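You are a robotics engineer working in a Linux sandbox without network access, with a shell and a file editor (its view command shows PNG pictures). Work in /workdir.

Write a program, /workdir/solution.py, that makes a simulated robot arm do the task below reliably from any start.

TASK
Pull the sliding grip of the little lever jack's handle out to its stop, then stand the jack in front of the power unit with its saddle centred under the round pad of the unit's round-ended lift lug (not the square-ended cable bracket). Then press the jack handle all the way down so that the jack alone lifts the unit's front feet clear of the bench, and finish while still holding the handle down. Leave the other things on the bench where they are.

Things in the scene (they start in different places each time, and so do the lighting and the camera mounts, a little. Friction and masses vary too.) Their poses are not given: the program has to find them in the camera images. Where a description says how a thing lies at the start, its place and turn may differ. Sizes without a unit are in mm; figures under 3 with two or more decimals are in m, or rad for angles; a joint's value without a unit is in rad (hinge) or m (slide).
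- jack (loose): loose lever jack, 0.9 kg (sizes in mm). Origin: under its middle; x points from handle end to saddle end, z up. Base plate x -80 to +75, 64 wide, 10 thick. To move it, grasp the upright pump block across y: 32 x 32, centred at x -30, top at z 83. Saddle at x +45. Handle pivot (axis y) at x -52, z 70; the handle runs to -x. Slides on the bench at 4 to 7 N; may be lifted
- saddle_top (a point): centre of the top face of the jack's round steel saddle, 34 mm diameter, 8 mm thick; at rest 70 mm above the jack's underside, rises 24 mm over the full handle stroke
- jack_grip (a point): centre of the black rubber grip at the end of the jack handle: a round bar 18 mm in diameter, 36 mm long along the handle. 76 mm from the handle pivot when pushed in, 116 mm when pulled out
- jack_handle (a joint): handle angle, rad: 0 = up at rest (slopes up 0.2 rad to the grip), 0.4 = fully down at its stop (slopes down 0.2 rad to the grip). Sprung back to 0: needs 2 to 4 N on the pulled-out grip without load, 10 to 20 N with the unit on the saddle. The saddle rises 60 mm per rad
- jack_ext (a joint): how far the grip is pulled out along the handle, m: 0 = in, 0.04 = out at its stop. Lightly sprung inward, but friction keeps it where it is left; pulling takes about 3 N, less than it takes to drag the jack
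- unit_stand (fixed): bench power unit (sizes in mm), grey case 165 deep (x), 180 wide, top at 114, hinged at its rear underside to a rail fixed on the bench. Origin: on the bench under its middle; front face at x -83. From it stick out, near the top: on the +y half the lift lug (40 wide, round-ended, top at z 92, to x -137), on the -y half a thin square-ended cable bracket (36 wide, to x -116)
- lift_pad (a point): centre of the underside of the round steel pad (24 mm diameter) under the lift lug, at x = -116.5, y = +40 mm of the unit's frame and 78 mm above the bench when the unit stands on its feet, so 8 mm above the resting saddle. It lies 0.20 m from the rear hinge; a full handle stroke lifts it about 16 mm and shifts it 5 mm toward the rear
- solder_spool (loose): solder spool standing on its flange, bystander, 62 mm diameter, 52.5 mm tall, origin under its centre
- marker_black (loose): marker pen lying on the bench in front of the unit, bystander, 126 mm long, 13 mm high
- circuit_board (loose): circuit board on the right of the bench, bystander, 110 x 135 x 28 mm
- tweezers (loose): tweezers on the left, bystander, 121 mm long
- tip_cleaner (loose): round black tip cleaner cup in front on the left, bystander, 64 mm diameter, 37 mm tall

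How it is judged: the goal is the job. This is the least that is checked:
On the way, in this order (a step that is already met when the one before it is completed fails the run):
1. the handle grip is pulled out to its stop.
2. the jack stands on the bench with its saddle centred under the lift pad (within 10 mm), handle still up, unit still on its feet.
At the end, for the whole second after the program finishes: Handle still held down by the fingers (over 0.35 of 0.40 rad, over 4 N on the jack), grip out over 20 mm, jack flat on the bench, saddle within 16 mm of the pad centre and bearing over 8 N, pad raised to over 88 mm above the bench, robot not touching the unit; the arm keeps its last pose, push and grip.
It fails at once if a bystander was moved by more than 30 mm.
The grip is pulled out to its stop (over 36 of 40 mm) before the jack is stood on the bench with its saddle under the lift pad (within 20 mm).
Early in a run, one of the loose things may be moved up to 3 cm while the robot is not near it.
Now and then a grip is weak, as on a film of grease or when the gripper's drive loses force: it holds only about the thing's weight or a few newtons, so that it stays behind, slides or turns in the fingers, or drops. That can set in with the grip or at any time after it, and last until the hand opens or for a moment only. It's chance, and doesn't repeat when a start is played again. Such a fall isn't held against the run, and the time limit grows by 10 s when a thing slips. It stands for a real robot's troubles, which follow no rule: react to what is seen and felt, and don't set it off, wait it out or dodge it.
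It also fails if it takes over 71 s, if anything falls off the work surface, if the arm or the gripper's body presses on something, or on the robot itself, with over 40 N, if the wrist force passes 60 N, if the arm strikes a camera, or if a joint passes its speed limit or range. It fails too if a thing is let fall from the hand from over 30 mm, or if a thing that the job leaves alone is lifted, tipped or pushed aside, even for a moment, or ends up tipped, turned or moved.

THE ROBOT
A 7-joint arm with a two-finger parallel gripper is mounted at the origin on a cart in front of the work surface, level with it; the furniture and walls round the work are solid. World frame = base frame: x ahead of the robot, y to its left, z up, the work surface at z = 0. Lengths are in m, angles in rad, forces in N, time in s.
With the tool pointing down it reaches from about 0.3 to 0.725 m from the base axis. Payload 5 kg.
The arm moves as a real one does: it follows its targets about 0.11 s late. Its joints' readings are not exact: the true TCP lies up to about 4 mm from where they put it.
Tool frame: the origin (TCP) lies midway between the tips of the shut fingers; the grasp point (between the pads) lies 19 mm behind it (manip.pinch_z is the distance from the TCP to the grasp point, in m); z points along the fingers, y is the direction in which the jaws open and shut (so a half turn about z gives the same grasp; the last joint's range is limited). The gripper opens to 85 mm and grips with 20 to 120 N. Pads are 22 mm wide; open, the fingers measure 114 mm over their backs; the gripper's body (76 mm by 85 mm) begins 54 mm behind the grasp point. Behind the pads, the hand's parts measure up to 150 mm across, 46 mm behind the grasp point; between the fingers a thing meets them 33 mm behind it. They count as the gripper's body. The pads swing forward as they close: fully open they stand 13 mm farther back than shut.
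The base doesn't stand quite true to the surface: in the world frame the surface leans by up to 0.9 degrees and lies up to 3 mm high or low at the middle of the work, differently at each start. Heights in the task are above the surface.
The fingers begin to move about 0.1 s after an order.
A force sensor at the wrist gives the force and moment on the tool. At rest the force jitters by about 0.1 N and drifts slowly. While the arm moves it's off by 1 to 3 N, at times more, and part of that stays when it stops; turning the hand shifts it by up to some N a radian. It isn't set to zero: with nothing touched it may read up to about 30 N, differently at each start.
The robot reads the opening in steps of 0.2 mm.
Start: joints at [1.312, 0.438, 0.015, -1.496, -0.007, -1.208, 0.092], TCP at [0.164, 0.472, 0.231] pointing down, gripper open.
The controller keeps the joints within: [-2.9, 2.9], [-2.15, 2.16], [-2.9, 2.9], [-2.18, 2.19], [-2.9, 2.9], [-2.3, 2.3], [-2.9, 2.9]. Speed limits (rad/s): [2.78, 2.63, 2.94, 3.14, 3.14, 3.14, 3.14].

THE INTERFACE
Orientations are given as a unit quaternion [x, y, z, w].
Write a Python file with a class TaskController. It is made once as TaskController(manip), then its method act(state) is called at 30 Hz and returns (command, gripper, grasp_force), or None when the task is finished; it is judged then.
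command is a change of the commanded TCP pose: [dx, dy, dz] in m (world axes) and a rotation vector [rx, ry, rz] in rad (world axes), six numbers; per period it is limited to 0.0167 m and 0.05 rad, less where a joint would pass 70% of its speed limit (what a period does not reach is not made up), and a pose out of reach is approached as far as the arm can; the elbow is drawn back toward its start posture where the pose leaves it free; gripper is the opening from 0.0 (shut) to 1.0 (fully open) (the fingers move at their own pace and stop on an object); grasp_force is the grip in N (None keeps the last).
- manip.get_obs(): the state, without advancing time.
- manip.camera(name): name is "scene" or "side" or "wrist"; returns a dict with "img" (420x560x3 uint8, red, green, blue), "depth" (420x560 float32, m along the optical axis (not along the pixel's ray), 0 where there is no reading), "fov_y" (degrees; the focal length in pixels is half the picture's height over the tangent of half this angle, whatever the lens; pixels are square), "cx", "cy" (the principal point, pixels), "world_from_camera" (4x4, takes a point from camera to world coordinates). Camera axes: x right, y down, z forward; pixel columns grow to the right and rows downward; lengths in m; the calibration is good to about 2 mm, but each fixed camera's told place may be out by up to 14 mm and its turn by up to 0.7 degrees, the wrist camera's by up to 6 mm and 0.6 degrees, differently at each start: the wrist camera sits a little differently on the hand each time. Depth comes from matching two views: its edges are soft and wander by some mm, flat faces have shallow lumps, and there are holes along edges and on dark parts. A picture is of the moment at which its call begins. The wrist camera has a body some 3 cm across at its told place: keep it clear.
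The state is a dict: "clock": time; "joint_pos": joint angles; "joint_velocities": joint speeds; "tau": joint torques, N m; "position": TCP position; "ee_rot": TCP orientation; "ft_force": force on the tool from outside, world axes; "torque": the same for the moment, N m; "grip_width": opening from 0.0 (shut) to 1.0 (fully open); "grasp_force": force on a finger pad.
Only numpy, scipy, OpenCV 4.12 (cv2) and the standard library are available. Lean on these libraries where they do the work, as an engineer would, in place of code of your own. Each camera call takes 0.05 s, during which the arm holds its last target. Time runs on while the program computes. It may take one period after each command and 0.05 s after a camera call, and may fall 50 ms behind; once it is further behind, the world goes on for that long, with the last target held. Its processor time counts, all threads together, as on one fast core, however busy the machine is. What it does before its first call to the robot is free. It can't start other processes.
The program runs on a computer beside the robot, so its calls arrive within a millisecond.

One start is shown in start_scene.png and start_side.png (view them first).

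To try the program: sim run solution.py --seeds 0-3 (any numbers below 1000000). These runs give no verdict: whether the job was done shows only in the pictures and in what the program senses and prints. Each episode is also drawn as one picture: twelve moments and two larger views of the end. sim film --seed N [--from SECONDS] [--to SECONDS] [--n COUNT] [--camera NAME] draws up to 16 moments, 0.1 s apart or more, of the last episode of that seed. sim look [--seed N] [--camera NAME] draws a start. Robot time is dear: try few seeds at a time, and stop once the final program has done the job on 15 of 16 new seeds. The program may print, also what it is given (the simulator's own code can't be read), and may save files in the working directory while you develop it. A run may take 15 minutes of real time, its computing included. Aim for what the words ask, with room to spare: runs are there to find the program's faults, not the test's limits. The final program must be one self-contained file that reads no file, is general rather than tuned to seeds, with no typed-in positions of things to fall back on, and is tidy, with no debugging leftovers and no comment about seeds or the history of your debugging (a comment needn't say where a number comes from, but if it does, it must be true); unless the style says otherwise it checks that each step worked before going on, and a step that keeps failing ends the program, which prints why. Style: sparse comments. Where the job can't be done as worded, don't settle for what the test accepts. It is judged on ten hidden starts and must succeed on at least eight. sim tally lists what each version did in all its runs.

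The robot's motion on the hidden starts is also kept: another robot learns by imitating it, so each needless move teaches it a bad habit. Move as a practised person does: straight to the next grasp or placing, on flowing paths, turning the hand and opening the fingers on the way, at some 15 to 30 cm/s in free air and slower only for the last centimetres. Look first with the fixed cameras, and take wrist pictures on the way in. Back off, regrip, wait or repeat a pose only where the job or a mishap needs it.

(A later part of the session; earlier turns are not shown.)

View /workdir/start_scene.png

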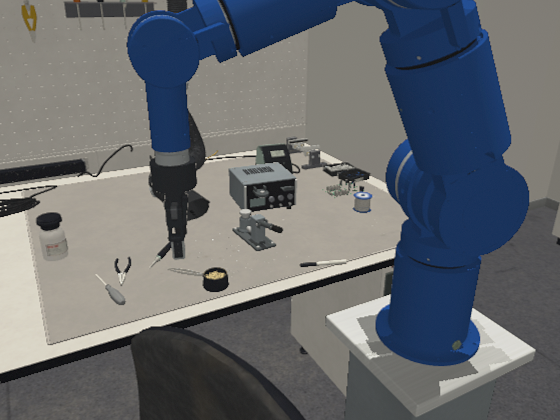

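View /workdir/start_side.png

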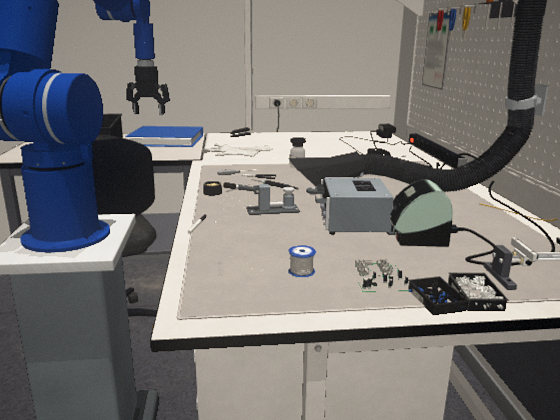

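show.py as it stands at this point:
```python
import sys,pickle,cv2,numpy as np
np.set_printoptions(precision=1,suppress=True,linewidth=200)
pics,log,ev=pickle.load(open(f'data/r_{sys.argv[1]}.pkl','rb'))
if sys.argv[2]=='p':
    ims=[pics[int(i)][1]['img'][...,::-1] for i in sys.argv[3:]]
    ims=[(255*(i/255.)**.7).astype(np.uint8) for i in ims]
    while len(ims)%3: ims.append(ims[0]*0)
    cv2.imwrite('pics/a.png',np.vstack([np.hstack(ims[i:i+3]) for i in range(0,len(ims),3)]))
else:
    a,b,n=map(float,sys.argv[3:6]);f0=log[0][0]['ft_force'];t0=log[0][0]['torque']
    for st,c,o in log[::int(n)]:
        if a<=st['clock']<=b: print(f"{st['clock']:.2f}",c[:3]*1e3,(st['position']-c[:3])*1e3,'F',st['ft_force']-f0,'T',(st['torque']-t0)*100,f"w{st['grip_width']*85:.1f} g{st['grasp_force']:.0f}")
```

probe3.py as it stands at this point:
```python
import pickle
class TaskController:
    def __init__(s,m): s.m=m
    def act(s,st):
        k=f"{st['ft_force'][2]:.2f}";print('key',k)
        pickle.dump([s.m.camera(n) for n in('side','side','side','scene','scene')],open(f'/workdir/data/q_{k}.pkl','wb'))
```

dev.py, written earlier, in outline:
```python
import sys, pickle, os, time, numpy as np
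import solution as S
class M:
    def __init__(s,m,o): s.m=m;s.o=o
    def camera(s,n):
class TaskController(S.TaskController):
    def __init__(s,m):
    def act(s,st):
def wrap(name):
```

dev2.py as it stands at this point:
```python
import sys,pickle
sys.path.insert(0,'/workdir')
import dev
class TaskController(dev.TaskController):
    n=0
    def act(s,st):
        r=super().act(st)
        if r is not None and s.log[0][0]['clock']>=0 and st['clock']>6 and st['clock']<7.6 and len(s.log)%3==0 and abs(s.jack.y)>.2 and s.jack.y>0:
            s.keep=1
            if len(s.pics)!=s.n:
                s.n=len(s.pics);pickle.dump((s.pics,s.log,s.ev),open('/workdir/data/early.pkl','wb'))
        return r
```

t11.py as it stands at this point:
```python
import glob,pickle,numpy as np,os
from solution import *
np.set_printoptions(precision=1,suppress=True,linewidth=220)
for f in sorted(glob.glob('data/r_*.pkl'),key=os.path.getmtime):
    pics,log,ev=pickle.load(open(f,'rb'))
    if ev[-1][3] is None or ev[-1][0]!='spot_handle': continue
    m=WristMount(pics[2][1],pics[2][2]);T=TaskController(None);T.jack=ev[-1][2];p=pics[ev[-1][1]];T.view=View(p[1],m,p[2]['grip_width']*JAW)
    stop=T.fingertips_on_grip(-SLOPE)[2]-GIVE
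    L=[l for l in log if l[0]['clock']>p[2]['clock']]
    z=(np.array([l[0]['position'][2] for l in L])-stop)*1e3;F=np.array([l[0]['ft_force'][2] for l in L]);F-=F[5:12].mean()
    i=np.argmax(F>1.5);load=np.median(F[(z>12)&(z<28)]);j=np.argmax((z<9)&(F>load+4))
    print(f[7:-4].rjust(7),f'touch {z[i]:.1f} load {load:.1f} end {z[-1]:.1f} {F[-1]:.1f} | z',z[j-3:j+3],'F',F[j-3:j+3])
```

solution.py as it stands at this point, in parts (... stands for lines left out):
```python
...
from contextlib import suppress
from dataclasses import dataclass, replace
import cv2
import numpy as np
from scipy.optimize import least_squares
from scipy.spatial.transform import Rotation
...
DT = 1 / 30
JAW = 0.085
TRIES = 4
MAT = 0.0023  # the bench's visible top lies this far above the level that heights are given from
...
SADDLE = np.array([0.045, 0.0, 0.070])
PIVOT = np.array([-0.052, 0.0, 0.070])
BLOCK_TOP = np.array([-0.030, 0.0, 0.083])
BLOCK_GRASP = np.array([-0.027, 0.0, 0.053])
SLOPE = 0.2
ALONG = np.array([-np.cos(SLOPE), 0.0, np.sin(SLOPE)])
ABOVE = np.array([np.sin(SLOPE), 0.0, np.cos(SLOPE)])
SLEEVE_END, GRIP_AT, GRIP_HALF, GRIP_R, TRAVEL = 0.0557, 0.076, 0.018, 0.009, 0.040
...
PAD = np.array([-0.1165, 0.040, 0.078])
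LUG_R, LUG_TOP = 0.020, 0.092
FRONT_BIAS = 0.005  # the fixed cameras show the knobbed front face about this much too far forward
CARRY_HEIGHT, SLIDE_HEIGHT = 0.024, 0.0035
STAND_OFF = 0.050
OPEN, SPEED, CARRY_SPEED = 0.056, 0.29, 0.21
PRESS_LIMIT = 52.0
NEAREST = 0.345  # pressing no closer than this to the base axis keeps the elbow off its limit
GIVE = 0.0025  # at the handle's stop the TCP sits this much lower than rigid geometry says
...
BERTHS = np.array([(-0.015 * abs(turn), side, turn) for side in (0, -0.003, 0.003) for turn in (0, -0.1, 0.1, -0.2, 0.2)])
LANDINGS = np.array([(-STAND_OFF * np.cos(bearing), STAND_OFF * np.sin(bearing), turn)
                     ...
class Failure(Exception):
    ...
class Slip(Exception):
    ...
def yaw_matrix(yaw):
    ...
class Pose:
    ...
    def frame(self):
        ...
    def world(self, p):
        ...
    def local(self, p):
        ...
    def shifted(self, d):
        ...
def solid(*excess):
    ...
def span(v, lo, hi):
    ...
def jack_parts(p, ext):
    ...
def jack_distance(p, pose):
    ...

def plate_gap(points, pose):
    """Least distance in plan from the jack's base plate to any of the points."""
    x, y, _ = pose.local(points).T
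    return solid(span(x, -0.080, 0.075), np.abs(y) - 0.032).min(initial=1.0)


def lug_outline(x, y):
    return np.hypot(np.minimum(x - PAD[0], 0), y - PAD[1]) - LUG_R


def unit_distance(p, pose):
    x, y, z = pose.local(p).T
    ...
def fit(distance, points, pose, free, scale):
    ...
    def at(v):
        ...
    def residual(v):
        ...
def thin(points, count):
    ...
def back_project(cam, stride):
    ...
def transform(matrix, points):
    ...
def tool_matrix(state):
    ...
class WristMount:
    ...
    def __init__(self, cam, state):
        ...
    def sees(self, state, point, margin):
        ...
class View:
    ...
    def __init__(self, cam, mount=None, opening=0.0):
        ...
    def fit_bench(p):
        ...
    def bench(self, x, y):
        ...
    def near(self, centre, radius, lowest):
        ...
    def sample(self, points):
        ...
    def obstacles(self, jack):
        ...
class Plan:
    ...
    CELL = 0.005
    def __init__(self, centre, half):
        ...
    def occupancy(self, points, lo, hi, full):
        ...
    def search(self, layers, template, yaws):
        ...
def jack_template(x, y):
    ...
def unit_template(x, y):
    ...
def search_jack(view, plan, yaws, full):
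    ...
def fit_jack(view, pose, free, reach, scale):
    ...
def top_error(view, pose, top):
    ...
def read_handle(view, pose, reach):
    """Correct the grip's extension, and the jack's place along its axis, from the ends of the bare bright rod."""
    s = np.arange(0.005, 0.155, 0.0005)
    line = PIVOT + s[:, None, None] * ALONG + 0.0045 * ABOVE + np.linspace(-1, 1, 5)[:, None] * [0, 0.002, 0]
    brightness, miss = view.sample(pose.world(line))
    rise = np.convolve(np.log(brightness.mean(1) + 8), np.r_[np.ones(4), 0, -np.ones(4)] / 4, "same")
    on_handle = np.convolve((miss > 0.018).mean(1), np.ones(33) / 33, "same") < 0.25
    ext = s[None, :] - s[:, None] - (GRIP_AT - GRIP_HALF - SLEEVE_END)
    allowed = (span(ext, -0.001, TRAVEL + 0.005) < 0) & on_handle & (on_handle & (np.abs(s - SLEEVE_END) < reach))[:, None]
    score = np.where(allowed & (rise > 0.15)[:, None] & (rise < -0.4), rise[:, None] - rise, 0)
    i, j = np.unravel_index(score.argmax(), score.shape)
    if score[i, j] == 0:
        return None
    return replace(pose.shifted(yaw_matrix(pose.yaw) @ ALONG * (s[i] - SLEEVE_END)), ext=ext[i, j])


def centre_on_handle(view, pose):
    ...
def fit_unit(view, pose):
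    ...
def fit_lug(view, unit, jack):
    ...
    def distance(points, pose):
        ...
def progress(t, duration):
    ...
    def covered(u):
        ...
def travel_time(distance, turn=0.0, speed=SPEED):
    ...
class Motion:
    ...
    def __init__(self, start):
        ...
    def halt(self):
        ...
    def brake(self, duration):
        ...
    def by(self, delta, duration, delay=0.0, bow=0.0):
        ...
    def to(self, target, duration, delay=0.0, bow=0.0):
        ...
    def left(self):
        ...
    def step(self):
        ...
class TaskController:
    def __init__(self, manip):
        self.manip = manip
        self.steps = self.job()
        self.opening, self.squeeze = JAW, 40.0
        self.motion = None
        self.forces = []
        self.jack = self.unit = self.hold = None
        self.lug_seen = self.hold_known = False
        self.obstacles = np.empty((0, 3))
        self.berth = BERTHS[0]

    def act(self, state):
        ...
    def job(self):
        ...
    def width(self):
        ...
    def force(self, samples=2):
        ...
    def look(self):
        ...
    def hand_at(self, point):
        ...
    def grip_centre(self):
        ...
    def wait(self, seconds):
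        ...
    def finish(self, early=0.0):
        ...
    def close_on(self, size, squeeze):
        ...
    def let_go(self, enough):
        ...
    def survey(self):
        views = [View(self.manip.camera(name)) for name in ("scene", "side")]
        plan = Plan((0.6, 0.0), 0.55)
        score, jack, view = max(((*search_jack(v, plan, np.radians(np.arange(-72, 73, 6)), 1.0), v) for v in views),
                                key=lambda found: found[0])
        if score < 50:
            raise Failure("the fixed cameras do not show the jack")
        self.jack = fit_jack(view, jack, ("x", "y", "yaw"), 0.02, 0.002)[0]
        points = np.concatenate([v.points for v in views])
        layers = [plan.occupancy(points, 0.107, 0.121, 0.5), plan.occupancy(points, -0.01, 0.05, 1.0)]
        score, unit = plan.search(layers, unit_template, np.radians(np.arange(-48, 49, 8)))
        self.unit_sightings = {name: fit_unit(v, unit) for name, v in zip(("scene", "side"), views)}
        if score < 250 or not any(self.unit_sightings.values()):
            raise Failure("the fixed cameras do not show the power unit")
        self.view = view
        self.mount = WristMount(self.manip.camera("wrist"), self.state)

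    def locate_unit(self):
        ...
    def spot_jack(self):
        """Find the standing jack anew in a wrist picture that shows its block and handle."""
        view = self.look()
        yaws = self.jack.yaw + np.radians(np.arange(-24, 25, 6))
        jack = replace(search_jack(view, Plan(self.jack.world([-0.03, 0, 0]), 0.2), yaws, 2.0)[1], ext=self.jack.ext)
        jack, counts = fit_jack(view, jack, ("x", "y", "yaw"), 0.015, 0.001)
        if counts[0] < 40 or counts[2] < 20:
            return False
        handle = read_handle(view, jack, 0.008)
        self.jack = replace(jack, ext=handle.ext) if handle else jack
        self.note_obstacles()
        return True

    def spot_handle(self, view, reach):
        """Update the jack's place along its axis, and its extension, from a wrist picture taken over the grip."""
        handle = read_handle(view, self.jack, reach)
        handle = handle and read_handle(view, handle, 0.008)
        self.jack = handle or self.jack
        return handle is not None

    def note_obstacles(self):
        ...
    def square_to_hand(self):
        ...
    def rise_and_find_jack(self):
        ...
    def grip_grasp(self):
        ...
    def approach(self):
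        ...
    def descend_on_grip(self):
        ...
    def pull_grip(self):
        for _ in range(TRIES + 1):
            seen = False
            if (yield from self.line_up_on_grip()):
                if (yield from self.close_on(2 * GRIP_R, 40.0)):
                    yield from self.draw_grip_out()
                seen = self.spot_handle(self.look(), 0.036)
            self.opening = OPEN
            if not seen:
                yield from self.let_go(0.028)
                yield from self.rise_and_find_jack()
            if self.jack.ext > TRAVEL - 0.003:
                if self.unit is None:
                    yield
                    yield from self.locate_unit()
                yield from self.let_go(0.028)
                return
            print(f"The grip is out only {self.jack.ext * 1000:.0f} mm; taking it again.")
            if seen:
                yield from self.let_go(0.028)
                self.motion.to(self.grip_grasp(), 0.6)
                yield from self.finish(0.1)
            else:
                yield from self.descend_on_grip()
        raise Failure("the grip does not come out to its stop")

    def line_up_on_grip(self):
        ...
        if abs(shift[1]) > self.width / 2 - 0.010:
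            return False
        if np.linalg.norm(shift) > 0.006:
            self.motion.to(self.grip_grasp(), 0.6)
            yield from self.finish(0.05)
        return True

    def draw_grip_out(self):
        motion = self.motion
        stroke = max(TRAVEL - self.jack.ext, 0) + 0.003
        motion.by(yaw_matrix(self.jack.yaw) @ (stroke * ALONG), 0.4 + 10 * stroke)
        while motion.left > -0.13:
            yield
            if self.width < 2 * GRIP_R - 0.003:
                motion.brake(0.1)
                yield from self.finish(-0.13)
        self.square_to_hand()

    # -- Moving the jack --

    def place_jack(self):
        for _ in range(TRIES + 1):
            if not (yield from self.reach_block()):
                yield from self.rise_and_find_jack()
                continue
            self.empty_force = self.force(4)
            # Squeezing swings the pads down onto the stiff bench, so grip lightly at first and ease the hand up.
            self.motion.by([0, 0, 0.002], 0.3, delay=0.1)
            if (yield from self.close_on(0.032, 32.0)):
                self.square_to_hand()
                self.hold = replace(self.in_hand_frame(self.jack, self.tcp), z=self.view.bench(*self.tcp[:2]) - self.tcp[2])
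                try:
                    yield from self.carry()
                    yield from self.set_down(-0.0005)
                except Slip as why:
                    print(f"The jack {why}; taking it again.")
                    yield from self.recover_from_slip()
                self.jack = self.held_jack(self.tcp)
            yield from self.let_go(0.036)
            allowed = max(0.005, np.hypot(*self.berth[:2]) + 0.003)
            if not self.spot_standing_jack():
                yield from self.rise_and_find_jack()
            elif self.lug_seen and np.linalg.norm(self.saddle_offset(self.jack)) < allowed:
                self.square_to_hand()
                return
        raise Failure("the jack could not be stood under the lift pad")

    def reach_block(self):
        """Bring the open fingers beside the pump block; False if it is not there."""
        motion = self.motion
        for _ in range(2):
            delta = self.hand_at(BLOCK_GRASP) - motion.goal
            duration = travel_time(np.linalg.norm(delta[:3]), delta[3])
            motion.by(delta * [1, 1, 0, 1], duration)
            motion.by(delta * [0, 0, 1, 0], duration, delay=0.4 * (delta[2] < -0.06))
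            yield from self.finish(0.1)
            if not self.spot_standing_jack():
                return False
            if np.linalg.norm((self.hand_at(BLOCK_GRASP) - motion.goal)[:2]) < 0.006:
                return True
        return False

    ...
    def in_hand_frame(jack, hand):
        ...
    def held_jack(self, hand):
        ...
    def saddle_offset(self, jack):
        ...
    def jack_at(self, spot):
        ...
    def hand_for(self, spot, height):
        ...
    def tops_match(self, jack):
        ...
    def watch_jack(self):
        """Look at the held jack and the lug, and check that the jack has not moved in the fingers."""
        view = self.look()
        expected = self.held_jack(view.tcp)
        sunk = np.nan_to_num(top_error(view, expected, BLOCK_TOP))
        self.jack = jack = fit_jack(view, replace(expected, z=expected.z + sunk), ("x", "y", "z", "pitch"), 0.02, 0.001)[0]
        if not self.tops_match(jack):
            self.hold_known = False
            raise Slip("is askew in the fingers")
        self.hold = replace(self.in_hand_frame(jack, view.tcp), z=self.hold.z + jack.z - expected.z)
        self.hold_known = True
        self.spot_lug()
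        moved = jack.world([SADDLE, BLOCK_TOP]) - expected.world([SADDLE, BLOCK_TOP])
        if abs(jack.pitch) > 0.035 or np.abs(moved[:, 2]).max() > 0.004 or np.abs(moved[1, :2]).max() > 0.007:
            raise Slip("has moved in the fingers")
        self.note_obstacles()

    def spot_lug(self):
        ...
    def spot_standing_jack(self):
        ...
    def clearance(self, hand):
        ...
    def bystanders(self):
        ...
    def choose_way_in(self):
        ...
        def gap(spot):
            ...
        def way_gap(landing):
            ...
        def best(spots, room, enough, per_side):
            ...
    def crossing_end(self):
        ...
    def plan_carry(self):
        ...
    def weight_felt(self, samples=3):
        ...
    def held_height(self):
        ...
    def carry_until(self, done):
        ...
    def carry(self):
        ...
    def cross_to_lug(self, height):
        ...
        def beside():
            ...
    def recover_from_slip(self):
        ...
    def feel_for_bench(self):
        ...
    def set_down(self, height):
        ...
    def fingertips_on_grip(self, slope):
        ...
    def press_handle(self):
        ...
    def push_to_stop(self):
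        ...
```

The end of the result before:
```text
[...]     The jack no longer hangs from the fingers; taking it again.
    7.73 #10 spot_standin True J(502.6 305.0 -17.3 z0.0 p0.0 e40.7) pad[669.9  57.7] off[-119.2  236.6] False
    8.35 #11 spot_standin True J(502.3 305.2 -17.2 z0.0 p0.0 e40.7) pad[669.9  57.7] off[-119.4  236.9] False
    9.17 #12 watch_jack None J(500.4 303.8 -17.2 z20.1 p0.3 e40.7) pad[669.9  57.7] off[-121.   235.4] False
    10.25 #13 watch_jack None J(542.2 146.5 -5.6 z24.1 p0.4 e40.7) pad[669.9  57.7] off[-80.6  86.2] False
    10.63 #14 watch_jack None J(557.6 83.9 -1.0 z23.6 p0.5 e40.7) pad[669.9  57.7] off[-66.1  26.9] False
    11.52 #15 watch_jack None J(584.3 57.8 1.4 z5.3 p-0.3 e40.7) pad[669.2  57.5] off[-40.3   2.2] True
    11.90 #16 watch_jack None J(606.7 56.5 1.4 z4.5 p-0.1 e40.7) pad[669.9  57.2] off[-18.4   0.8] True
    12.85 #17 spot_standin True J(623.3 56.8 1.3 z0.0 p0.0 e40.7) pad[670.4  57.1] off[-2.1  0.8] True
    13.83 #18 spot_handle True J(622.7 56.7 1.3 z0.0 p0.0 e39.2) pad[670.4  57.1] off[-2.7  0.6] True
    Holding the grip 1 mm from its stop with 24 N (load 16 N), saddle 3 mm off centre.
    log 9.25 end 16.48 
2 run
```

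```bash
cd /workdir && python3 show.py 9.25 l 6.5 7.8 1; cat > t14.py <<'E'
from t1 import *
import os
T=[]
np.set_printoptions(precision=0,linewidth=250)
for k in('9.25','1.11','-11.55','20.67'):
    pics,log,ev=pickle.load(open(f'data/r_{k}.pkl','rb'));m=WristMount(pics[2][1],pics[2][2]);p=pics[ev[-1][1]];v=View(p[1],m,p[2]['grip_width']*JAW);J=ev[-1][2]
    s=np.arange(0.04,0.14,0.002);line=PIVOT+s[:,None,None]*ALONG+.0045*ABOVE+np.linspace(-1,1,5)[:,None]*[0,.002,0]
    b,miss=v.sample(J.world(line));print(k,p[2]['grip_width']*85,b.mean(1),miss.mean(1)*1e3,sep='\n');T.append((255*(p[1]['img'][:,140:420,::-1]/255.)**.7).astype(np.uint8))
cv2.imwrite('pics/a.png',cv2.resize(np.hstack(T),None,fx=1.5,fy=1.5))
E
python3 t14.py
```

View /workdir/pics/a.png

```text
6.52 [476.7 314.   51.8] [-5.8  3.   4.6] F [0.6 1.5 0. ] T [-4.6  1.7  4. ] w56.0 g0
6.55 [477.2 313.8  51.6] [-2.7  1.6  3.7] F [ 0.6  1.  -0.3] T [-5.5  2.   2.3] w56.0 g0
6.63 [477.4 313.8  51.6] [ 1.3 -0.3  2.1] F [ 1.   1.3 -0.2] T [-6.4  3.8  2.2] w56.0 g0
6.67 [477.5 313.8  51.6] [ 1.5 -0.3  1.7] F [ 0.5  1.5 -0.3] T [-5.3  6.   3.1] w56.0 g0
6.70 [477.5 313.8  51.6] [ 1.3 -0.3  1.5] F [-0.1  1.8  0.1] T [-0.3  9.9  2.9] w56.0 g0
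6.73 [477.5 313.8  51.7] [ 1.1 -0.4  1.4] F [ 0.2  1.4 -0.2] T [-3.7  8.9  3.2] w52.4 g0
6.77 [477.5 313.8  52. ] [ 1.  -0.5  1.2] F [0.2 1.4 0.2] T [-4.   9.1  2.6] w47.7 g0
6.80 [477.5 313.8  52.4] [ 0.8 -0.5  0.8] F [-0.1  1.7  0.3] T [-2.7  8.6  2.7] w42.8 g0
6.83 [477.5 313.8  52.8] [ 0.6 -0.4  0.3] F [0.1 1.5 0.1] T [-4.   8.8  2.6] w37.9 g0
6.87 [477.5 313.8  53.2] [ 0.3 -0.6 -0.1] F [-3.5 -7.7  6.7] T [-181.3   67.8    1.7] w33.0 g4
6.90 [477.5 313.8  53.5] [ 0.1 -0.9 -0.3] F [ 4.  -2.7  4.3] T [-71.4 -53.8 -16.6] w31.2 g37
6.93 [477.5 313.8  53.9] [ 0.1 -0.8 -0.7] F [ 0.6 -6.2  6.8] T [-136.3    6.1  -25.4] w31.2 g38
6.97 [477.5 313.8  54.8] [ 0.1 -0.6 -1.5] F [ 1.9 -6.1  6.5] T [-139.    -9.7  -19.3] w31.2 g38
7.00 [477.5 313.8  56.2] [ 0.1 -0.5 -3. ] F [ 4.7 -4.3  4.1] T [-95.8 -68.1 -13.8] w31.2 g37
7.03 [477.5 313.8  58.3] [ 0.  -0.4 -5.1] F [ 5.5 -3.9  3.1] T [-80.8 -83.  -11.4] w31.2 g37
7.07 [477.5 313.8  61. ] [-0.5 -0.3 -7.8] F [ 0.6 -3.1 -1. ] T [-72.7  -6.2  -6.5] w31.2 g36
7.10 [477.5 313.8  64. ] [ -1.3  -0.3 -10.8] F [ 3.  -1.   0.4] T [-22.  -41.5  -6.7] w31.2 g36
7.13 [477.5 313.8  67.2] [ -2.2  -0.1 -13.8] F [ 2.1  1.1 -2.4] T [ 20.  -35.   -4.1] w31.2 g36
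7.17 [477.5 313.8  70.2] [ -3.1   0.2 -15.9] F [ 1.6  1.8 -2.7] T [ 35.4 -21.5  -3.3] w31.2 g35
7.20 [477.5 313.7  72.9] [ -3.7   0.4 -16.7] F [ 0.5  2.7 -4. ] T [ 41.1 -10.6  -4.6] w31.0 g46
7.23 [477.5 313.6  75. ] [ -4.    0.6 -16.1] F [-0.5  1.9 -3.5] T [22.1  2.  -5.3] w31.0 g42
7.27 [477.6 313.3  76.4] [ -3.8   1.  -14.1] F [-0.6  0.7 -3.6] T [-10.5  15.   -3.7] w30.8 g44
7.30 [476.9 313.5  76.4] [ -2.6   0.9 -10.2] F [-1.  -0.4 -3.1] T [-39.5  26.5  -2.2] w30.8 g44
7.33 [475.  314.2  76.4] [ 0.2  0.3 -6.3] F [-1.4 -0.8 -2.6] T [-50.8  32.2   0.8] w30.5 g44
7.37 [474.3 314.4  76.4] [ 1.9  0.1 -2.8] F [-1.  -0.6 -2.2] T [-49.3  32.6   1.9] w30.3 g44
7.40 [474.3 314.4  76.4] [ 2.9  0.3 -0.1] F [-1.2 -1.6 -2.4] T [-55.2  34.    2.7] w29.9 g44
7.43 [474.3 314.4  76.4] [3.7 1.  2. ] F [0.9 1.9 0.3] T [-7.   7.1  2.4] w33.4 g0
7.47 [474.3 314.4  76.4] [4.2 1.4 3.4] F [0.7 1.6 0.7] T [-1.2  4.1  3.1] w38.1 g0
7.50 [474.3 314.4  76.4] [4.4 1.8 4.2] F [0.3 1.5 0.5] T [-3.1  9.7  3.4] w43.0 g0
7.53 [474.3 314.4  76.4] [4.3 2.  4.4] F [0.3 1.5 0.5] T [-1.7  8.9  3.3] w47.9 g0
7.57 [474.3 314.4  76.4] [3.8 2.  4.1] F [-0.2  1.3 -0. ] T [-4.1  9.2  3.4] w52.8 g0
7.60 [474.3 314.4  76.4] [3.2 1.8 3.7] F [-0.2  1.6  0.4] T [-3.5  9.7  2.8] w55.7 g0
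7.63 [474.3 314.4  76.4] [2.4 1.7 3.2] F [-0.1  1.3  0.2] T [-2.4  9.8  3.3] w56.0 g0
7.67 [474.3 314.4  76.4] [1.7 1.5 2.8] F [ 0.2  1.2 -0.2] T [-3.   9.4  2.3] w56.0 g0
7.70 [474.3 314.4  76.4] [1.1 1.4 2.4] F [0.1 1.3 0.3] T [-3.6  9.7  2. ] w56.0 g0
7.73 [474.3 314.4  76.4] [0.7 1.3 2.2] F [0.1 1.4 0.3] T [-3.2  9.6  2.2] w56.0 g0
9.25
22.963934426229507
[ 70.  72.  73.  74.  76.  76.  75.  74. 141. 134. 135. 135. 136. 136. 137. 137. 137. 138. 137. 128.  75.  75.  76.  75.  75.  74.  75.  74.  74.  35.  38.  38.  39.  38.  37.  36.  36.  36.  37.  36.  36.  34.  35.  34.  35.  32.  34.  65.  94.
  94.]
[  2.   3.   3.   4.   4.   4.   4.   3.   0.   1.   1.   0.   1.   0.   1.   0.   0.   1.   1.   1.   1.   0.   1.   0.   1.   0.   0.   1.   1.   2.   3.   4.   4.   4.   4.   4.   4.   4.   4.   4.   4.   4.   5.   4.   4.   1.   3.   0.  68.
 112.]
1.11
22.963934426229507
[ 79.  78.  80.  76.  80.  78.  77.  79. 117. 145. 142. 140. 141. 141. 141. 143. 142. 143. 145.  98.  85.  84.  84.  85.  85.  85.  85.  85.  87.  10.  20.  20.  21.  17.  20.  19.  17.  16.  19.  15.  17.  13.  20.  17.  18.  19.  18.  18.  44.
  54.]
[  3.   3.   3.   4.   4.   4.   4.   4.   2.   1.   2.   2.   2.   3.   2.   1.   1.   1.   1.   1.   1.   1.   1.   1.   1.   1.   0.   1.   1.   2.   3.   3.   5.   5.   5.   4.   4.   3.   4.   5.   4.   5.   6.   5.   5.   5.   5.   6. 252.
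 336.]
-11.55
22.963934426229507
[ 68.  68.  68.  64.  67.  67.  69.  70. 134. 157. 161.  91.  94.  94.  94.  93.  95.  94.  94.  93.  94.  94.  96.  95.  95.  95.  97.  95.  94.  64.  22.  20.  22.  21.  21.  22.  23.  23.  23.  24.  25.  23.  22.  22.  20.  21.  24.  23. 135.
 129.]
[  3.   2.   3.   4.   4.   5.   4.   4.   1.   1.   0.   1.   0.   0.   1.   1.   1.   1.   0.   1.   1.   0.   0.   0.   1.   0.   1.   0.   1.   1.   4.   4.   2.   5.   4.   4.   2.   4.   1.   4.   5.   4.   5.   4.   2.   2.   3.   3. 101.
 114.]
20.67
22.963934426229507
[ 88.  87.  87.  89.  93.  93.  91.  87. 119. 154. 151. 152. 151. 151. 153. 153. 153. 154. 152. 120. 100. 101. 100. 101. 101. 101. 102. 101. 100.  77.  23.  26.  29.  27.  25.  28.  28.  28.  31.  28.  27.  26.  26.  25.  26.  28.  29.  87. 135.
 135.]
[  3.   3.   3.   4.   4.   4.   4.   4.   1.   1.   3.   3.   0.   1.   1.   1.   0.   1.   1.   1.   1.   1.   1.   1.   1.   1.   1.   1.   1.   3.   4.   4.   4.   1.   4.   4.   3.   4.   4.   2.   4.   3.   4.   5.   2.   5.   4.   6. 111.
 114.]
```

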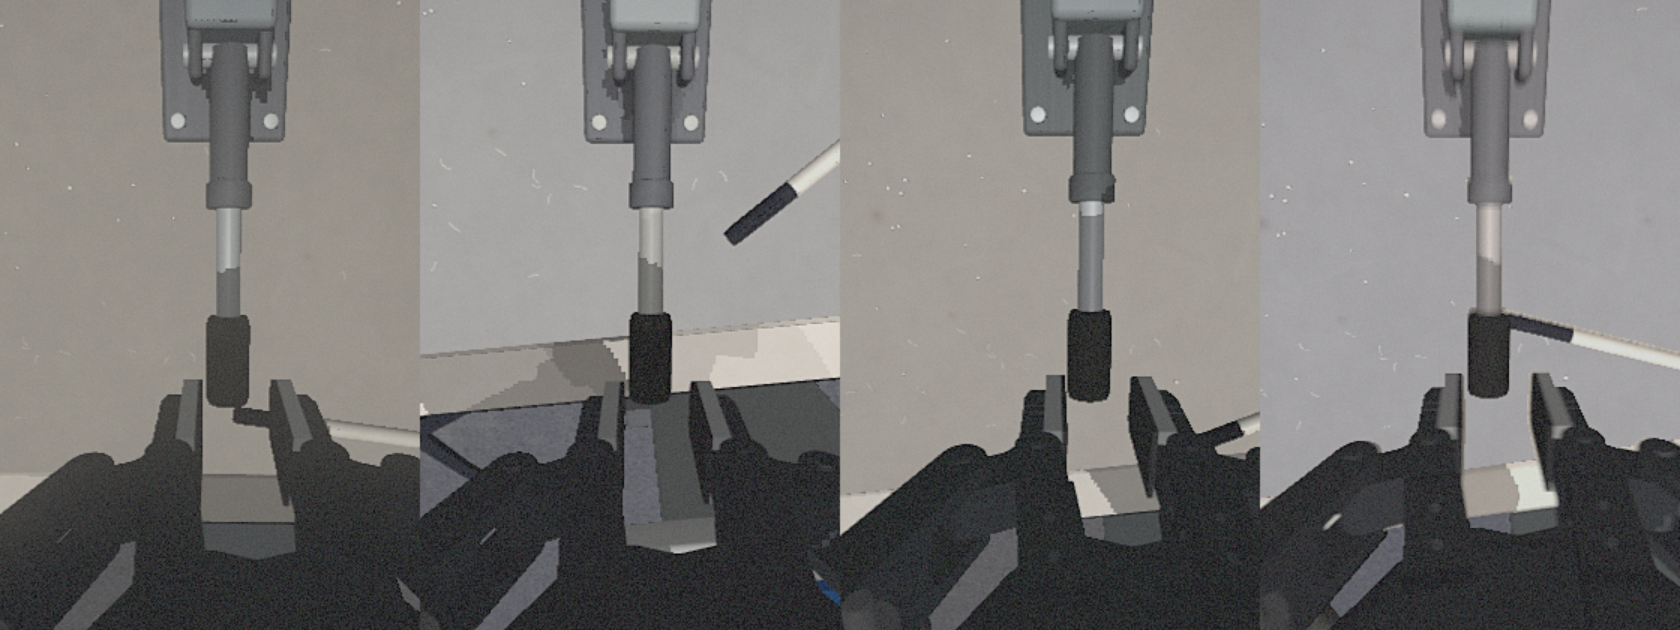

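```bash
cd /workdir && cat > t15.py <<'E'
from t1 import *
pics,log,ev=pickle.load(open('data/early.pkl','rb'));m=WristMount(pics[2][1],pics[2][2]);J=ev[-1][2];print(f(J),len(pics),log[-1][0]['clock'])
T=[]
for i in (0,1,3,4,5):
    n,c,st=pics[i];v=View(c,m,st['grip_width']*JAW) if n=='wrist' else View(c)
    im=viz.top(v.points,v.points,x=(.42,.86),y=(.04,.48),r=.001,zr=(0,.16))
    im=cv2.dilate(im,np.ones((3,3)))
    c4=J.world([[-.08,-.032,0],[.075,-.032,0],[.075,.032,0],[-.08,.032,0]]);h4=J.world([[-.045,-.075,0],[-.009,-.075,0],[-.009,.075,0],[-.045,.075,0]])
    for q in(c4,h4): cv2.polylines(im,[np.c_[(.48-q[:,1])*1000,(.86-q[:,0])*1000].astype(np.int32)],True,(255,255,255))
    cv2.putText(im,f'{i}{n}',(5,25),0,.8,(255,255,255),2);T.append(im[:440,:440])
T.append(cv2.resize(pics[3][1]['img'][...,::-1],(440,440)))
cv2.imwrite('pics/a.png',np.vstack([np.hstack(T[:3]),np.hstack(T[3:])]))
for l in log[-12:]: print(round(l[0]['clock'],2),J.local(l[0]['position'])*1e3,l[0]['ft_force']-log[0][0]['ft_force'])
E
python3 t15.py
```

View /workdir/pics/a.png

```text
(502.6 303.9 -17.5 z0.0 p0.0 e40.7) 10 6.6333
6.22 [-108.3012    4.6322   72.2359] [-0.8954  2.1308  0.0892]
6.25 [-98.7522   4.4963  70.2759] [-0.5353  1.5344 -0.304 ]
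6.28 [-89.045    4.3099  68.2439] [-0.393   1.5871  0.6694]
6.32 [-79.3546   4.0925  66.2508] [0.2513 1.0573 0.5308]
6.35 [-69.9855   3.893   64.272 ] [-0.0315  1.1702  0.0922]
6.38 [-61.0991   3.6977  62.4014] [-0.247   2.1615  0.7355]
6.42 [-52.9501   3.517   60.6317] [0.3581 1.5132 0.425 ]
6.45 [-45.6466   3.337   59.0499] [0.4214 1.3079 0.0693]
6.48 [-39.3881   3.1767  57.6117] [0.0262 1.3854 0.1344]
6.52 [-34.1922   2.9489  56.3826] [0.6038 1.5096 0.02  ]
6.55 [-30.2889   2.5943  55.3658] [ 0.5703  0.9895 -0.2815]
6.63 [-25.6379   1.9713  53.66  ] [ 1.0235  1.2767 -0.1965]
```

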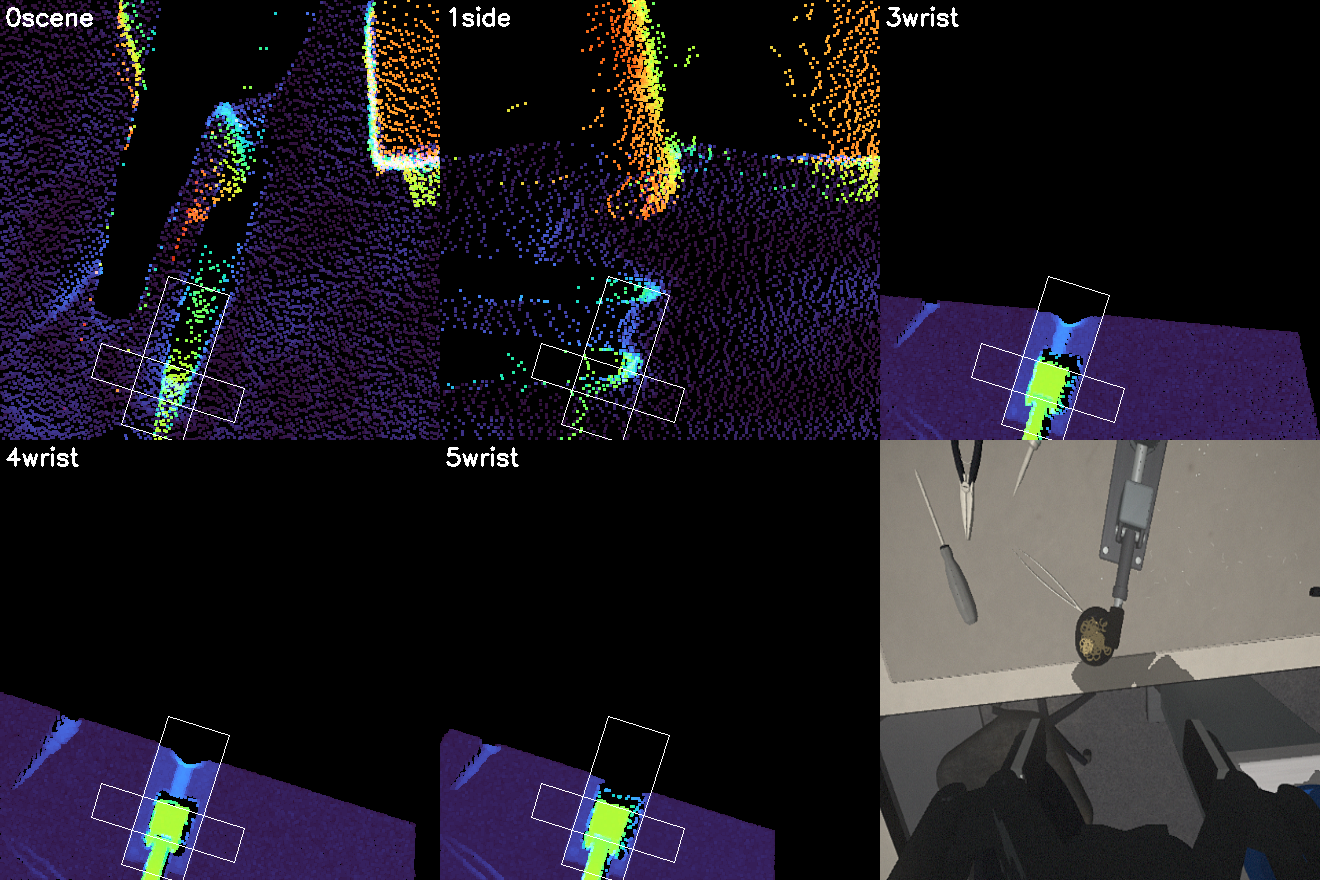

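```bash
cd /workdir && cp solution.py sol_v13.py && sim run probe3.py --seeds 311 | grep key; python3 - <<'E'
s=open('solution.py').read()
def rep(a,b):
    global s
    assert s.count(a)==1,a; s=s.replace(a,b)
rep('''    rise = np.convolve(np.log(brightness.mean(1) + 8), np.r_[np.ones(4), 0, -np.ones(4)] / 4, "same")
''','''    level = np.log(brightness.mean(1) + 8)
    rise = np.convolve(level, np.r_[np.ones(4), 0, -np.ones(4)] / 4, "same")
    # A shadow on the rod also makes an edge, but what lies beyond it is not as dark as the grip.
    dark_beyond = level.max() - np.convolve(level, np.r_[np.ones(16), np.zeros(17)] / 16, "same")
''')
rep("rise[:, None] - rise, 0)","rise[:, None] - rise + 0.6 * dark_beyond, 0)")
rep('''def lug_outline(''','''def hand_gap(points, pose):
    """Room in plan between the points and the hand as it grasps the jack's block; a few strays are ignored."""
    x, y, _ = np.abs(pose.local(points) - BLOCK_GRASP).T
    gaps = np.minimum(solid(x - 0.020, y - 0.075), solid(x - 0.040, y - 0.043))
    return np.sort(np.r_[gaps, np.ones(6)])[5]


def lug_outline(''')
open('solution.py','w').write(s)
E
cat > t16.py <<'E'
from t1 import *
import sol_v13 as O,os
def tall(cs,J):
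    P=[]
    for c in cs:
        v=View(c);j=search_jack(v,Plan((.6,0),.55),np.radians(np.arange(-72,73,6)),1.)[1]
        p=v.points[v.points[:,2]>.108];P.append(p)
    return P
q=max(glob.glob('data/q_*.pkl'),key=os.path.getmtime);C=pickle.load(open(q,'rb'));J=Pose(.6255,.2183,np.radians(-21.6))
for a in range(3):
  P=tall([C[3+a%2],C[a]],J);print('311',[[round(hand_gap(p,J.shifted(-t*yaw_matrix(J.yaw)[:,0]))*1e3) for t in(0,.02,.04,.06)] for p in P])
worst=0
for fn in sorted(glob.glob('data/r_*.pkl')):
    pics,log,ev=pickle.load(open(fn,'rb'));m=WristMount(pics[2][1],pics[2][2])
    J=[e for e in ev if e[0]=='spot_standing_jack'][0][2];P=tall([pics[0][1],pics[1][1]],J)
    d=[]
    for n,i,j,u in ev:
        if n in('spot_jack','spot_handle'):
            v=View(pics[i][1],m,pics[i][2]['grip_width']*JAW)
            for r in(.008,.036):
                a,b=read_handle(v,j,r),O.read_handle(v,j,r)
                d.append(0 if a is None and b is None else 99 if a is None or b is None else round((a.ext-b.ext)*1e3,1))
    print(fn[7:-4].rjust(7),f(J)[:20],[round(hand_gap(p,J)*1e3) for p in P],'ext diffs',sorted(set(map(float,d))))
print(m.told[:3,3])
E
python3 t16.py
```

```text
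    key -0.34
311 [[-3, 9, 22, 36], [-7, 3, 19, 38]]
311 [[-3, 15, 29, 42], [-7, 3, 18, 36]]
311 [[-3, 9, 22, 36], [-5, 6, 21, 39]]
 -11.55 (453.2 315.4 25.5 z0 [90, 157] ext diffs [0.0]
 -13.66 (448.7 -339.6 0.5 z0 [317, 332] ext diffs [0.0]
 -15.20 (606.1 -148.8 -2.8 z [36, 34] ext diffs [0.0]
 -17.74 (534.3 -339.5 8.9 z0 [164, 229] ext diffs [0.0]
  -2.42 (548.2 145.5 -30.7 z [95, 68] ext diffs [0.0]
  -2.96 (633.0 175.8 -9.7 z0 [37, 6] ext diffs [0.0]
  -3.51 (599.8 -160.8 -18.0  [120, 112] ext diffs [0.0, 0.5]
  -3.75 (624.2 -150.4 1.4 z0 [76, 62] ext diffs [0.0]
  -4.57 (631.9 -231.6 2.0 z0 [102, 84] ext diffs [0.0]
  -4.62 (506.8 200.7 10.5 z0 [109, 109] ext diffs [0.0]
  -6.26 (515.3 249.0 -33.4 z [81, 82] ext diffs [0.0]
   0.37 (549.1 -194.6 18.0 z [177, 164] ext diffs [0.0]
   1.11 (492.2 -399.2 -9.4 z [181, 311] ext diffs [0.0]
   1.57 (516.1 273.1 0.8 z0. [132, 122] ext diffs [0.0]
  10.66 (479.4 -311.9 17.5 z [282, 276] ext diffs [0.0, 0.5]
  20.67 (539.1 245.8 4.0 z0. [74, 89] ext diffs [0.0, 0.5]
   4.93 (512.3 216.2 -10.0 z [105, 108] ext diffs [0.0, 2.0]
   6.62 (587.7 -209.2 30.8 z [141, 129] ext diffs [0.0]
   6.84 (574.5 -207.3 -12.7  [143, 137] ext diffs [0.0]
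   9.25 (502.6 303.9 -17.5 z [76, 127] ext diffs [0.0]
[ 0.08   -0.0093 -0.1426]
```

```bash
cd /workdir && python3 - <<'E'
s=open('solution.py').read()
def rep(a,b):
    global s
    assert s.count(a)==1,a; s=s.replace(a,b)
rep('''        self.view = view
        self.mount =''','''        tall = points[(points[:, 2] > 0.108) & (np.linalg.norm(points - self.jack.world(BLOCK_TOP), axis=1) < 0.22)]
        self.tall = tall[jack_distance(tall, self.jack) > 0.025]
        self.view = view
        self.mount =''')
rep('''            if self.jack.ext > TRAVEL - 0.003:
                if self.unit is None:''','''            room = hand_gap(self.tall, self.jack)
            if self.jack.ext > TRAVEL - 0.003 and room > 0.005:
                if self.unit is None:''')
rep('''            print(f"The grip is out only {self.jack.ext * 1000:.0f} mm; taking it again.")
''','''            print(f"The grip is out {self.jack.ext * 1000:.0f} mm, with {room * 1000:.0f} mm free at the block; taking it again.")
''')
rep('''raise Failure("the grip does not come out to its stop")''','''raise Failure("the grip does not come out to its stop, or the jack does not come clear")''')
rep('''    def draw_grip_out(self):
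        motion = self.motion
        stroke = max(TRAVEL - self.jack.ext, 0) + 0.003
        motion.by(yaw_matrix(self.jack.yaw) @ (stroke * ALONG), 0.4 + 10 * stroke)
        while motion.left > -0.13:
            yield
            if self.width < 2 * GRIP_R - 0.003:
                motion.brake(0.1)
                yield from self.finish(-0.13)
        self.square_to_hand()
''','''    def tow_for_room(self):
        """How far to tow the jack back by its grip so that nothing tall is beside the hand at the block."""
        least = min(0.008, plate_gap(self.obstacles, self.jack) - 0.002)
        step = yaw_matrix(self.jack.yaw) @ [-0.005, 0, 0]
        for count in range(17):
            jack = self.jack.shifted(count * step)
            room = hand_gap(self.tall, jack)
            if room > 0.025 or plate_gap(self.obstacles, jack.shifted(step)) < least:
                break
        if room < 0.005:
            raise Failure("the hand has no room at the jack's pump block")
        return count * step

    def draw_grip_out(self):
        motion = self.motion
        stroke, tow = max(TRAVEL - self.jack.ext, 0) + 0.003, self.tow_for_room()
        motion.by(yaw_matrix(self.jack.yaw) @ (stroke * ALONG), 0.4 + 10 * stroke)
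        if tow.any():
            motion.by(tow, 0.5 + 10 * np.linalg.norm(tow), delay=motion.left / 2)
        while motion.left > -0.13:
            yield
            if self.width < 2 * GRIP_R - 0.003:
                motion.brake(0.1)
                yield from self.finish(-0.13)
        self.jack = self.jack.shifted(tow)
        self.square_to_hand()
''')
rep("self.obstacles = np.empty((0, 3))","self.obstacles = self.tall = np.empty((0, 3))")
open('solution.py','w').write(s)
E
cat > t17.py <<'E'
from t1 import *
import sol_v13 as O
for haze in(0,10,25,40):
  bad=[0,0];n=0
  for fn in sorted(glob.glob('data/r_*.pkl')):
    pics,log,ev=pickle.load(open(fn,'rb'));m=WristMount(pics[2][1],pics[2][2])
    for nm,i,j,u in ev:
      if nm=='spot_handle':
        c=dict(pics[i][1]);c['img']=(c['img']*(1-haze/200)+haze).astype(np.uint8);v=View(c,m,pics[i][2]['grip_width']*JAW);n+=1
        for k,r in enumerate((O.read_handle,read_handle)):
            a=r(v,j,.012);bad[k]+=a is not None and abs(a.ext-j.ext)>.004
  print(haze,n,'wrong old/new',bad)
E
python3 t17.py
cat > again.py <<'E'
import sys
sys.path.insert(0,'/workdir')
import dev
class TaskController(dev.TaskController):
    once=True
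    def push_to_stop(s):
        if s.once and s.jack.y<.1 and abs(s.jack.yaw)<.1:
            s.once=False;print('forced retry');return False
        return (yield from super().push_to_stop())
E
sim run again.py --seeds 311,314 | grep -v drawn
```

```text
0 62 wrong old/new [np.int64(0), np.int64(0)]
10 62 wrong old/new [np.int64(1), np.int64(0)]
25 62 wrong old/new [np.int64(1), np.int64(1)]
40 62 wrong old/new [np.int64(0), np.int64(0)]
seed 311: stopped at 19.20 s: the force at the wrist passed 60 N (19.2 s, 0.27 s of it while the program computed)
  peaks (forces smoothed over 0.04 s; joint_speed as a share of its limit): {'wrist_N': 60.1, 'joint_speed': 0.28}
  printed:
    0.00 #2 survey None J(638.6 194.8 -20.8 z0.0 p0.0 e0.0)
    2.98 #3 spot_jack True J(630.8 215.0 -21.5 z0.0 p0.0 e0.2)
    3.73 #4 spot_jack True J(630.7 214.2 -21.8 z0.0 p0.0 e0.2)
    4.45 #5 spot_handle True J(628.8 214.9 -21.8 z0.0 p0.0 e-0.3)
    6.87 #6 spot_handle True J(560.7 241.4 -22.0 z0.0 p0.0 e40.7)
    8.05 #9 spot_standin True J(561.4 241.4 -21.5 z0.0 p0.0 e40.7) pad[614.2  17.9] off[-19.7 206.3] False
    8.87 #10 watch_jack None J(558.9 244.1 -21.7 z20.4 p0.2 e40.7) pad[614.2  17.9] off[-22.  208.7] False
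    9.82 #11 watch_jack None J(529.4 112.6 -9.4 z23.7 p0.3 e40.7) pad[615.8  24. ] off[-45.   79.3] True
    10.17 #12 watch_jack None J(517.2 55.1 -4.3 z23.4 p0.4 e40.7) pad[615.6  22.5] off[-54.3  26.9] True
    11.28 #13 watch_jack None J(527.7 25.9 -2.6 z3.7 p-0.3 e40.7) pad[615.5  21.1] off[-43.3   1. ] True
    11.67 #14 watch_jack None J(552.1 24.7 -2.6 z4.6 p-0.3 e40.7) pad[616.1  20.7] off[-19.4   1.2] True
    12.58 #15 spot_standin True J(569.6 22.6 -2.4 z0.0 p0.0 e40.7) pad[616.5  20.6] off[-1.9  0.1] True
    13.57 #16 spot_handle True J(569.0 22.7 -2.4 z0.0 p0.0 e39.7) pad[616.5  20.6] off[-2.5  0.1] True
    forced retry
    15.75 #17 spot_jack True J(570.1 23.5 -2.0 z0.0 p0.0 e39.7) pad[616.5  20.6] off[-1.4  1.3] True
    17.00 #18 spot_standin True J(569.6 22.5 -2.0 z0.0 p0.0 e39.7) pad[616.5  20.4] off[-1.9  0.5] True
    SLIP 17.8167 (586.0 19.9 -2.0 z14.0 p-13.7 e39.7)
    The jack has moved in the fingers; taking it again.
    SLIP 18.3667 (583.4 20.8 -1.9 z14.7 p-12.7 e39.7)
seed 314: ran (23.14 s, 0.26 s of it while the program computed)
  peaks (forces smoothed over 0.04 s; joint_speed as a share of its limit): {'wrist_N': 34.09, 'joint_speed': 0.31}
  printed:
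    0.00 #2 survey None J(518.0 292.4 -17.2 z0.0 p0.0 e0.0)
    2.38 #3 spot_jack True J(507.9 302.6 -17.5 z0.0 p0.0 e5.2)
    3.12 #4 spot_jack True J(507.9 302.1 -17.5 z0.0 p0.0 e5.7)
    3.81 #5 spot_handle True J(506.9 302.5 -17.5 z0.0 p0.0 e5.2)
    5.39 #6 spot_handle True J(502.7 305.9 -17.3 z0.0 p0.0 e40.7)
    6.54 #9 spot_standin True J(502.5 304.3 -17.3 z0.0 p0.0 e40.7) pad[670.   58.1] off[-119.3  235.5] False
    7.36 #10 watch_jack None J(500.8 307.3 -17.0 z19.6 p0.3 e40.7) pad[670.   58.1] off[-120.5  238.5] False
    8.44 #11 watch_jack None J(541.7 147.2 -5.7 z25.4 p0.6 e40.7) pad[670.   58.1] off[-80.9  86.4] False
    8.82 #12 watch_jack None J(557.5 84.1 -1.0 z25.2 p0.5 e40.7) pad[670.   58.1] off[-66.4  26.6] False
    9.71 #13 watch_jack None J(584.7 57.5 1.3 z5.7 p-0.3 e40.7) pad[669.2  57.5] off[-39.9   2. ] True
    10.09 #14 watch_jack None J(606.6 57.0 1.4 z4.4 p-0.0 e40.7) pad[669.8  57.2] off[-18.3   1.2] True
    11.04 #15 spot_standin True J(623.4 56.6 1.3 z0.0 p0.0 e40.7) pad[670.3  57.1] off[-2.   0.5] True
    12.03 #16 spot_handle True J(622.8 57.0 1.3 z0.0 p0.0 e39.2) pad[670.3  57.1] off[-2.6  1. ] True
    forced retry
    14.21 #17 spot_jack True J(623.2 56.7 1.0 z0.0 p0.0 e39.2) pad[670.3  57.1] off[-2.1  0.4] True
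    15.46 #18 spot_standin True J(623.3 56.2 1.0 z0.0 p0.0 e39.2) pad[670.4  57.1] off[-2.1 -0. ] True
    SLIP 16.275 (640.0 53.4 0.9 z13.5 p-13.7 e39.2)
    The jack has moved in the fingers; taking it again.
    SLIP 16.8583 (631.5 57.2 0.9 z16.4 p-8.4 e39.2)
    18.18 #21 spot_standin True J(626.2 57.8 0.9 z0.0 p0.0 e39.2) pad[670.2  57.1] off[1.1 1.3] True
    19.12 #22 spot_handle True J(625.7 56.5 0.9 z0.0 p0.0 e39.2) pad[670.2  57.1] off[0.5 0.1] True
    Holding the grip 1 mm from its stop with 23 N (load 17 N), saddle 0 mm off centre.
    log 9.25 end 21.74 
2 run
```

```bash
cd /workdir && python3 - <<'E'
s=open('solution.py').read()
a='''        view = self.look()
        expected = self.held_jack(view.tcp)
'''
b='''        view = self.look()
        # Leave out the lug, which would be taken for the saddle that it hides.
        x, y, z = self.unit.local(view.points).T
        view.points = view.points[(lug_outline(x, y) > 0.005) | (z < PAD[2] - 0.004)]
        expected = self.held_jack(view.tcp)
'''
assert s.count(a)==1;open('solution.py','w').write(s.replace(a,b))
E
cat > t18.py <<'E'
from t1 import *
def fitw(v,U,e,mask):
    if mask:
        x,y,z=U.local(v.points).T;v.points=v.points[(lug_outline(x,y)>.005)|(z<PAD[2]-.004)]
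    s=np.nan_to_num(top_error(v,e,BLOCK_TOP));return fit_jack(v,replace(e,z=e.z+s),("x","y","z","pitch"),.02,.001)[0]
pics,log,ev=pickle.load(open('data/r_9.25.pkl','rb'));m=WristMount(pics[2][1],pics[2][2]);e=[e for e in ev if e[1]==18][0]
for i in(19,20):
    for k in(0,1): print(i,k,f(fitw(View(pics[i][1],m,.031),e[3],replace(e[2],z=.003),k)))
D=[];S=[]
for fn in sorted(glob.glob('data/r_*.pkl')):
    pics,log,ev=pickle.load(open(fn,'rb'));m=WristMount(pics[2][1],pics[2][2])
    for n,i,j,u in ev:
        if n=='watch_jack':
            a,b=[fitw(View(pics[i][1],m,.031),u,replace(j,pitch=0),k) for k in(0,1)];D.append([(a.x-b.x)*1e3,(a.y-b.y)*1e3,(a.z-b.z)*1e3,np.degrees(a.pitch-b.pitch)])
    n,i,j,u=[e for e in ev if e[0]=='spot_standing_jack'][-1];b=fitw(View(pics[i][1],m,pics[i][2]['grip_width']*JAW),u,j,1);S.append([(b.x-j.x)*1e3,b.z*1e3,np.degrees(b.pitch)])
print('change in ordinary watches',np.abs(D).max(0));print('under lug, standing',np.min(S,0),np.max(S,0))
import sol_v13 as O
for fn in sorted(glob.glob('data/r_*.pkl')):
    pics,log,ev=pickle.load(open(fn,'rb'));m=WristMount(pics[2][1],pics[2][2])
    for nm,i,j,u in ev:
      if nm=='spot_handle':
       for haze in(20,25,30):
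        c=dict(pics[i][1]);c['img']=(c['img']*(1-haze/200)+haze).astype(np.uint8);v=View(c,m,pics[i][2]['grip_width']*JAW);a=read_handle(v,j,.012)
        if a and abs(a.ext-j.ext)>.004: print(fn,i,haze,a.ext,j.ext)
E
python3 t18.py
```

```text
19 0 (639.3 53.6 1.0 z13.7 p-13.6 e39.2)
19 1 (624.2 56.6 1.0 z3.9 p-0.4 e39.2)
20 0 (638.0 54.7 1.0 z13.8 p-13.6 e39.2)
20 1 (622.0 55.7 1.0 z4.4 p-0.1 e39.2)
change in ordinary watches [0.2312 0.6372 0.0974 0.1448]
under lug, standing [-0.3729 -0.2793 -0.3565] [0.3523 0.2336 0.2105]
data/r_9.25.pkl 16 25 0.020199999999999996 0.03919999999999997
data/r_9.25.pkl 16 30 0.020199999999999996 0.03919999999999997
data/r_9.25.pkl 22 25 0.015200000000000005 0.03919999999999997
data/r_9.25.pkl 22 30 0.015200000000000005 0.03919999999999997
```

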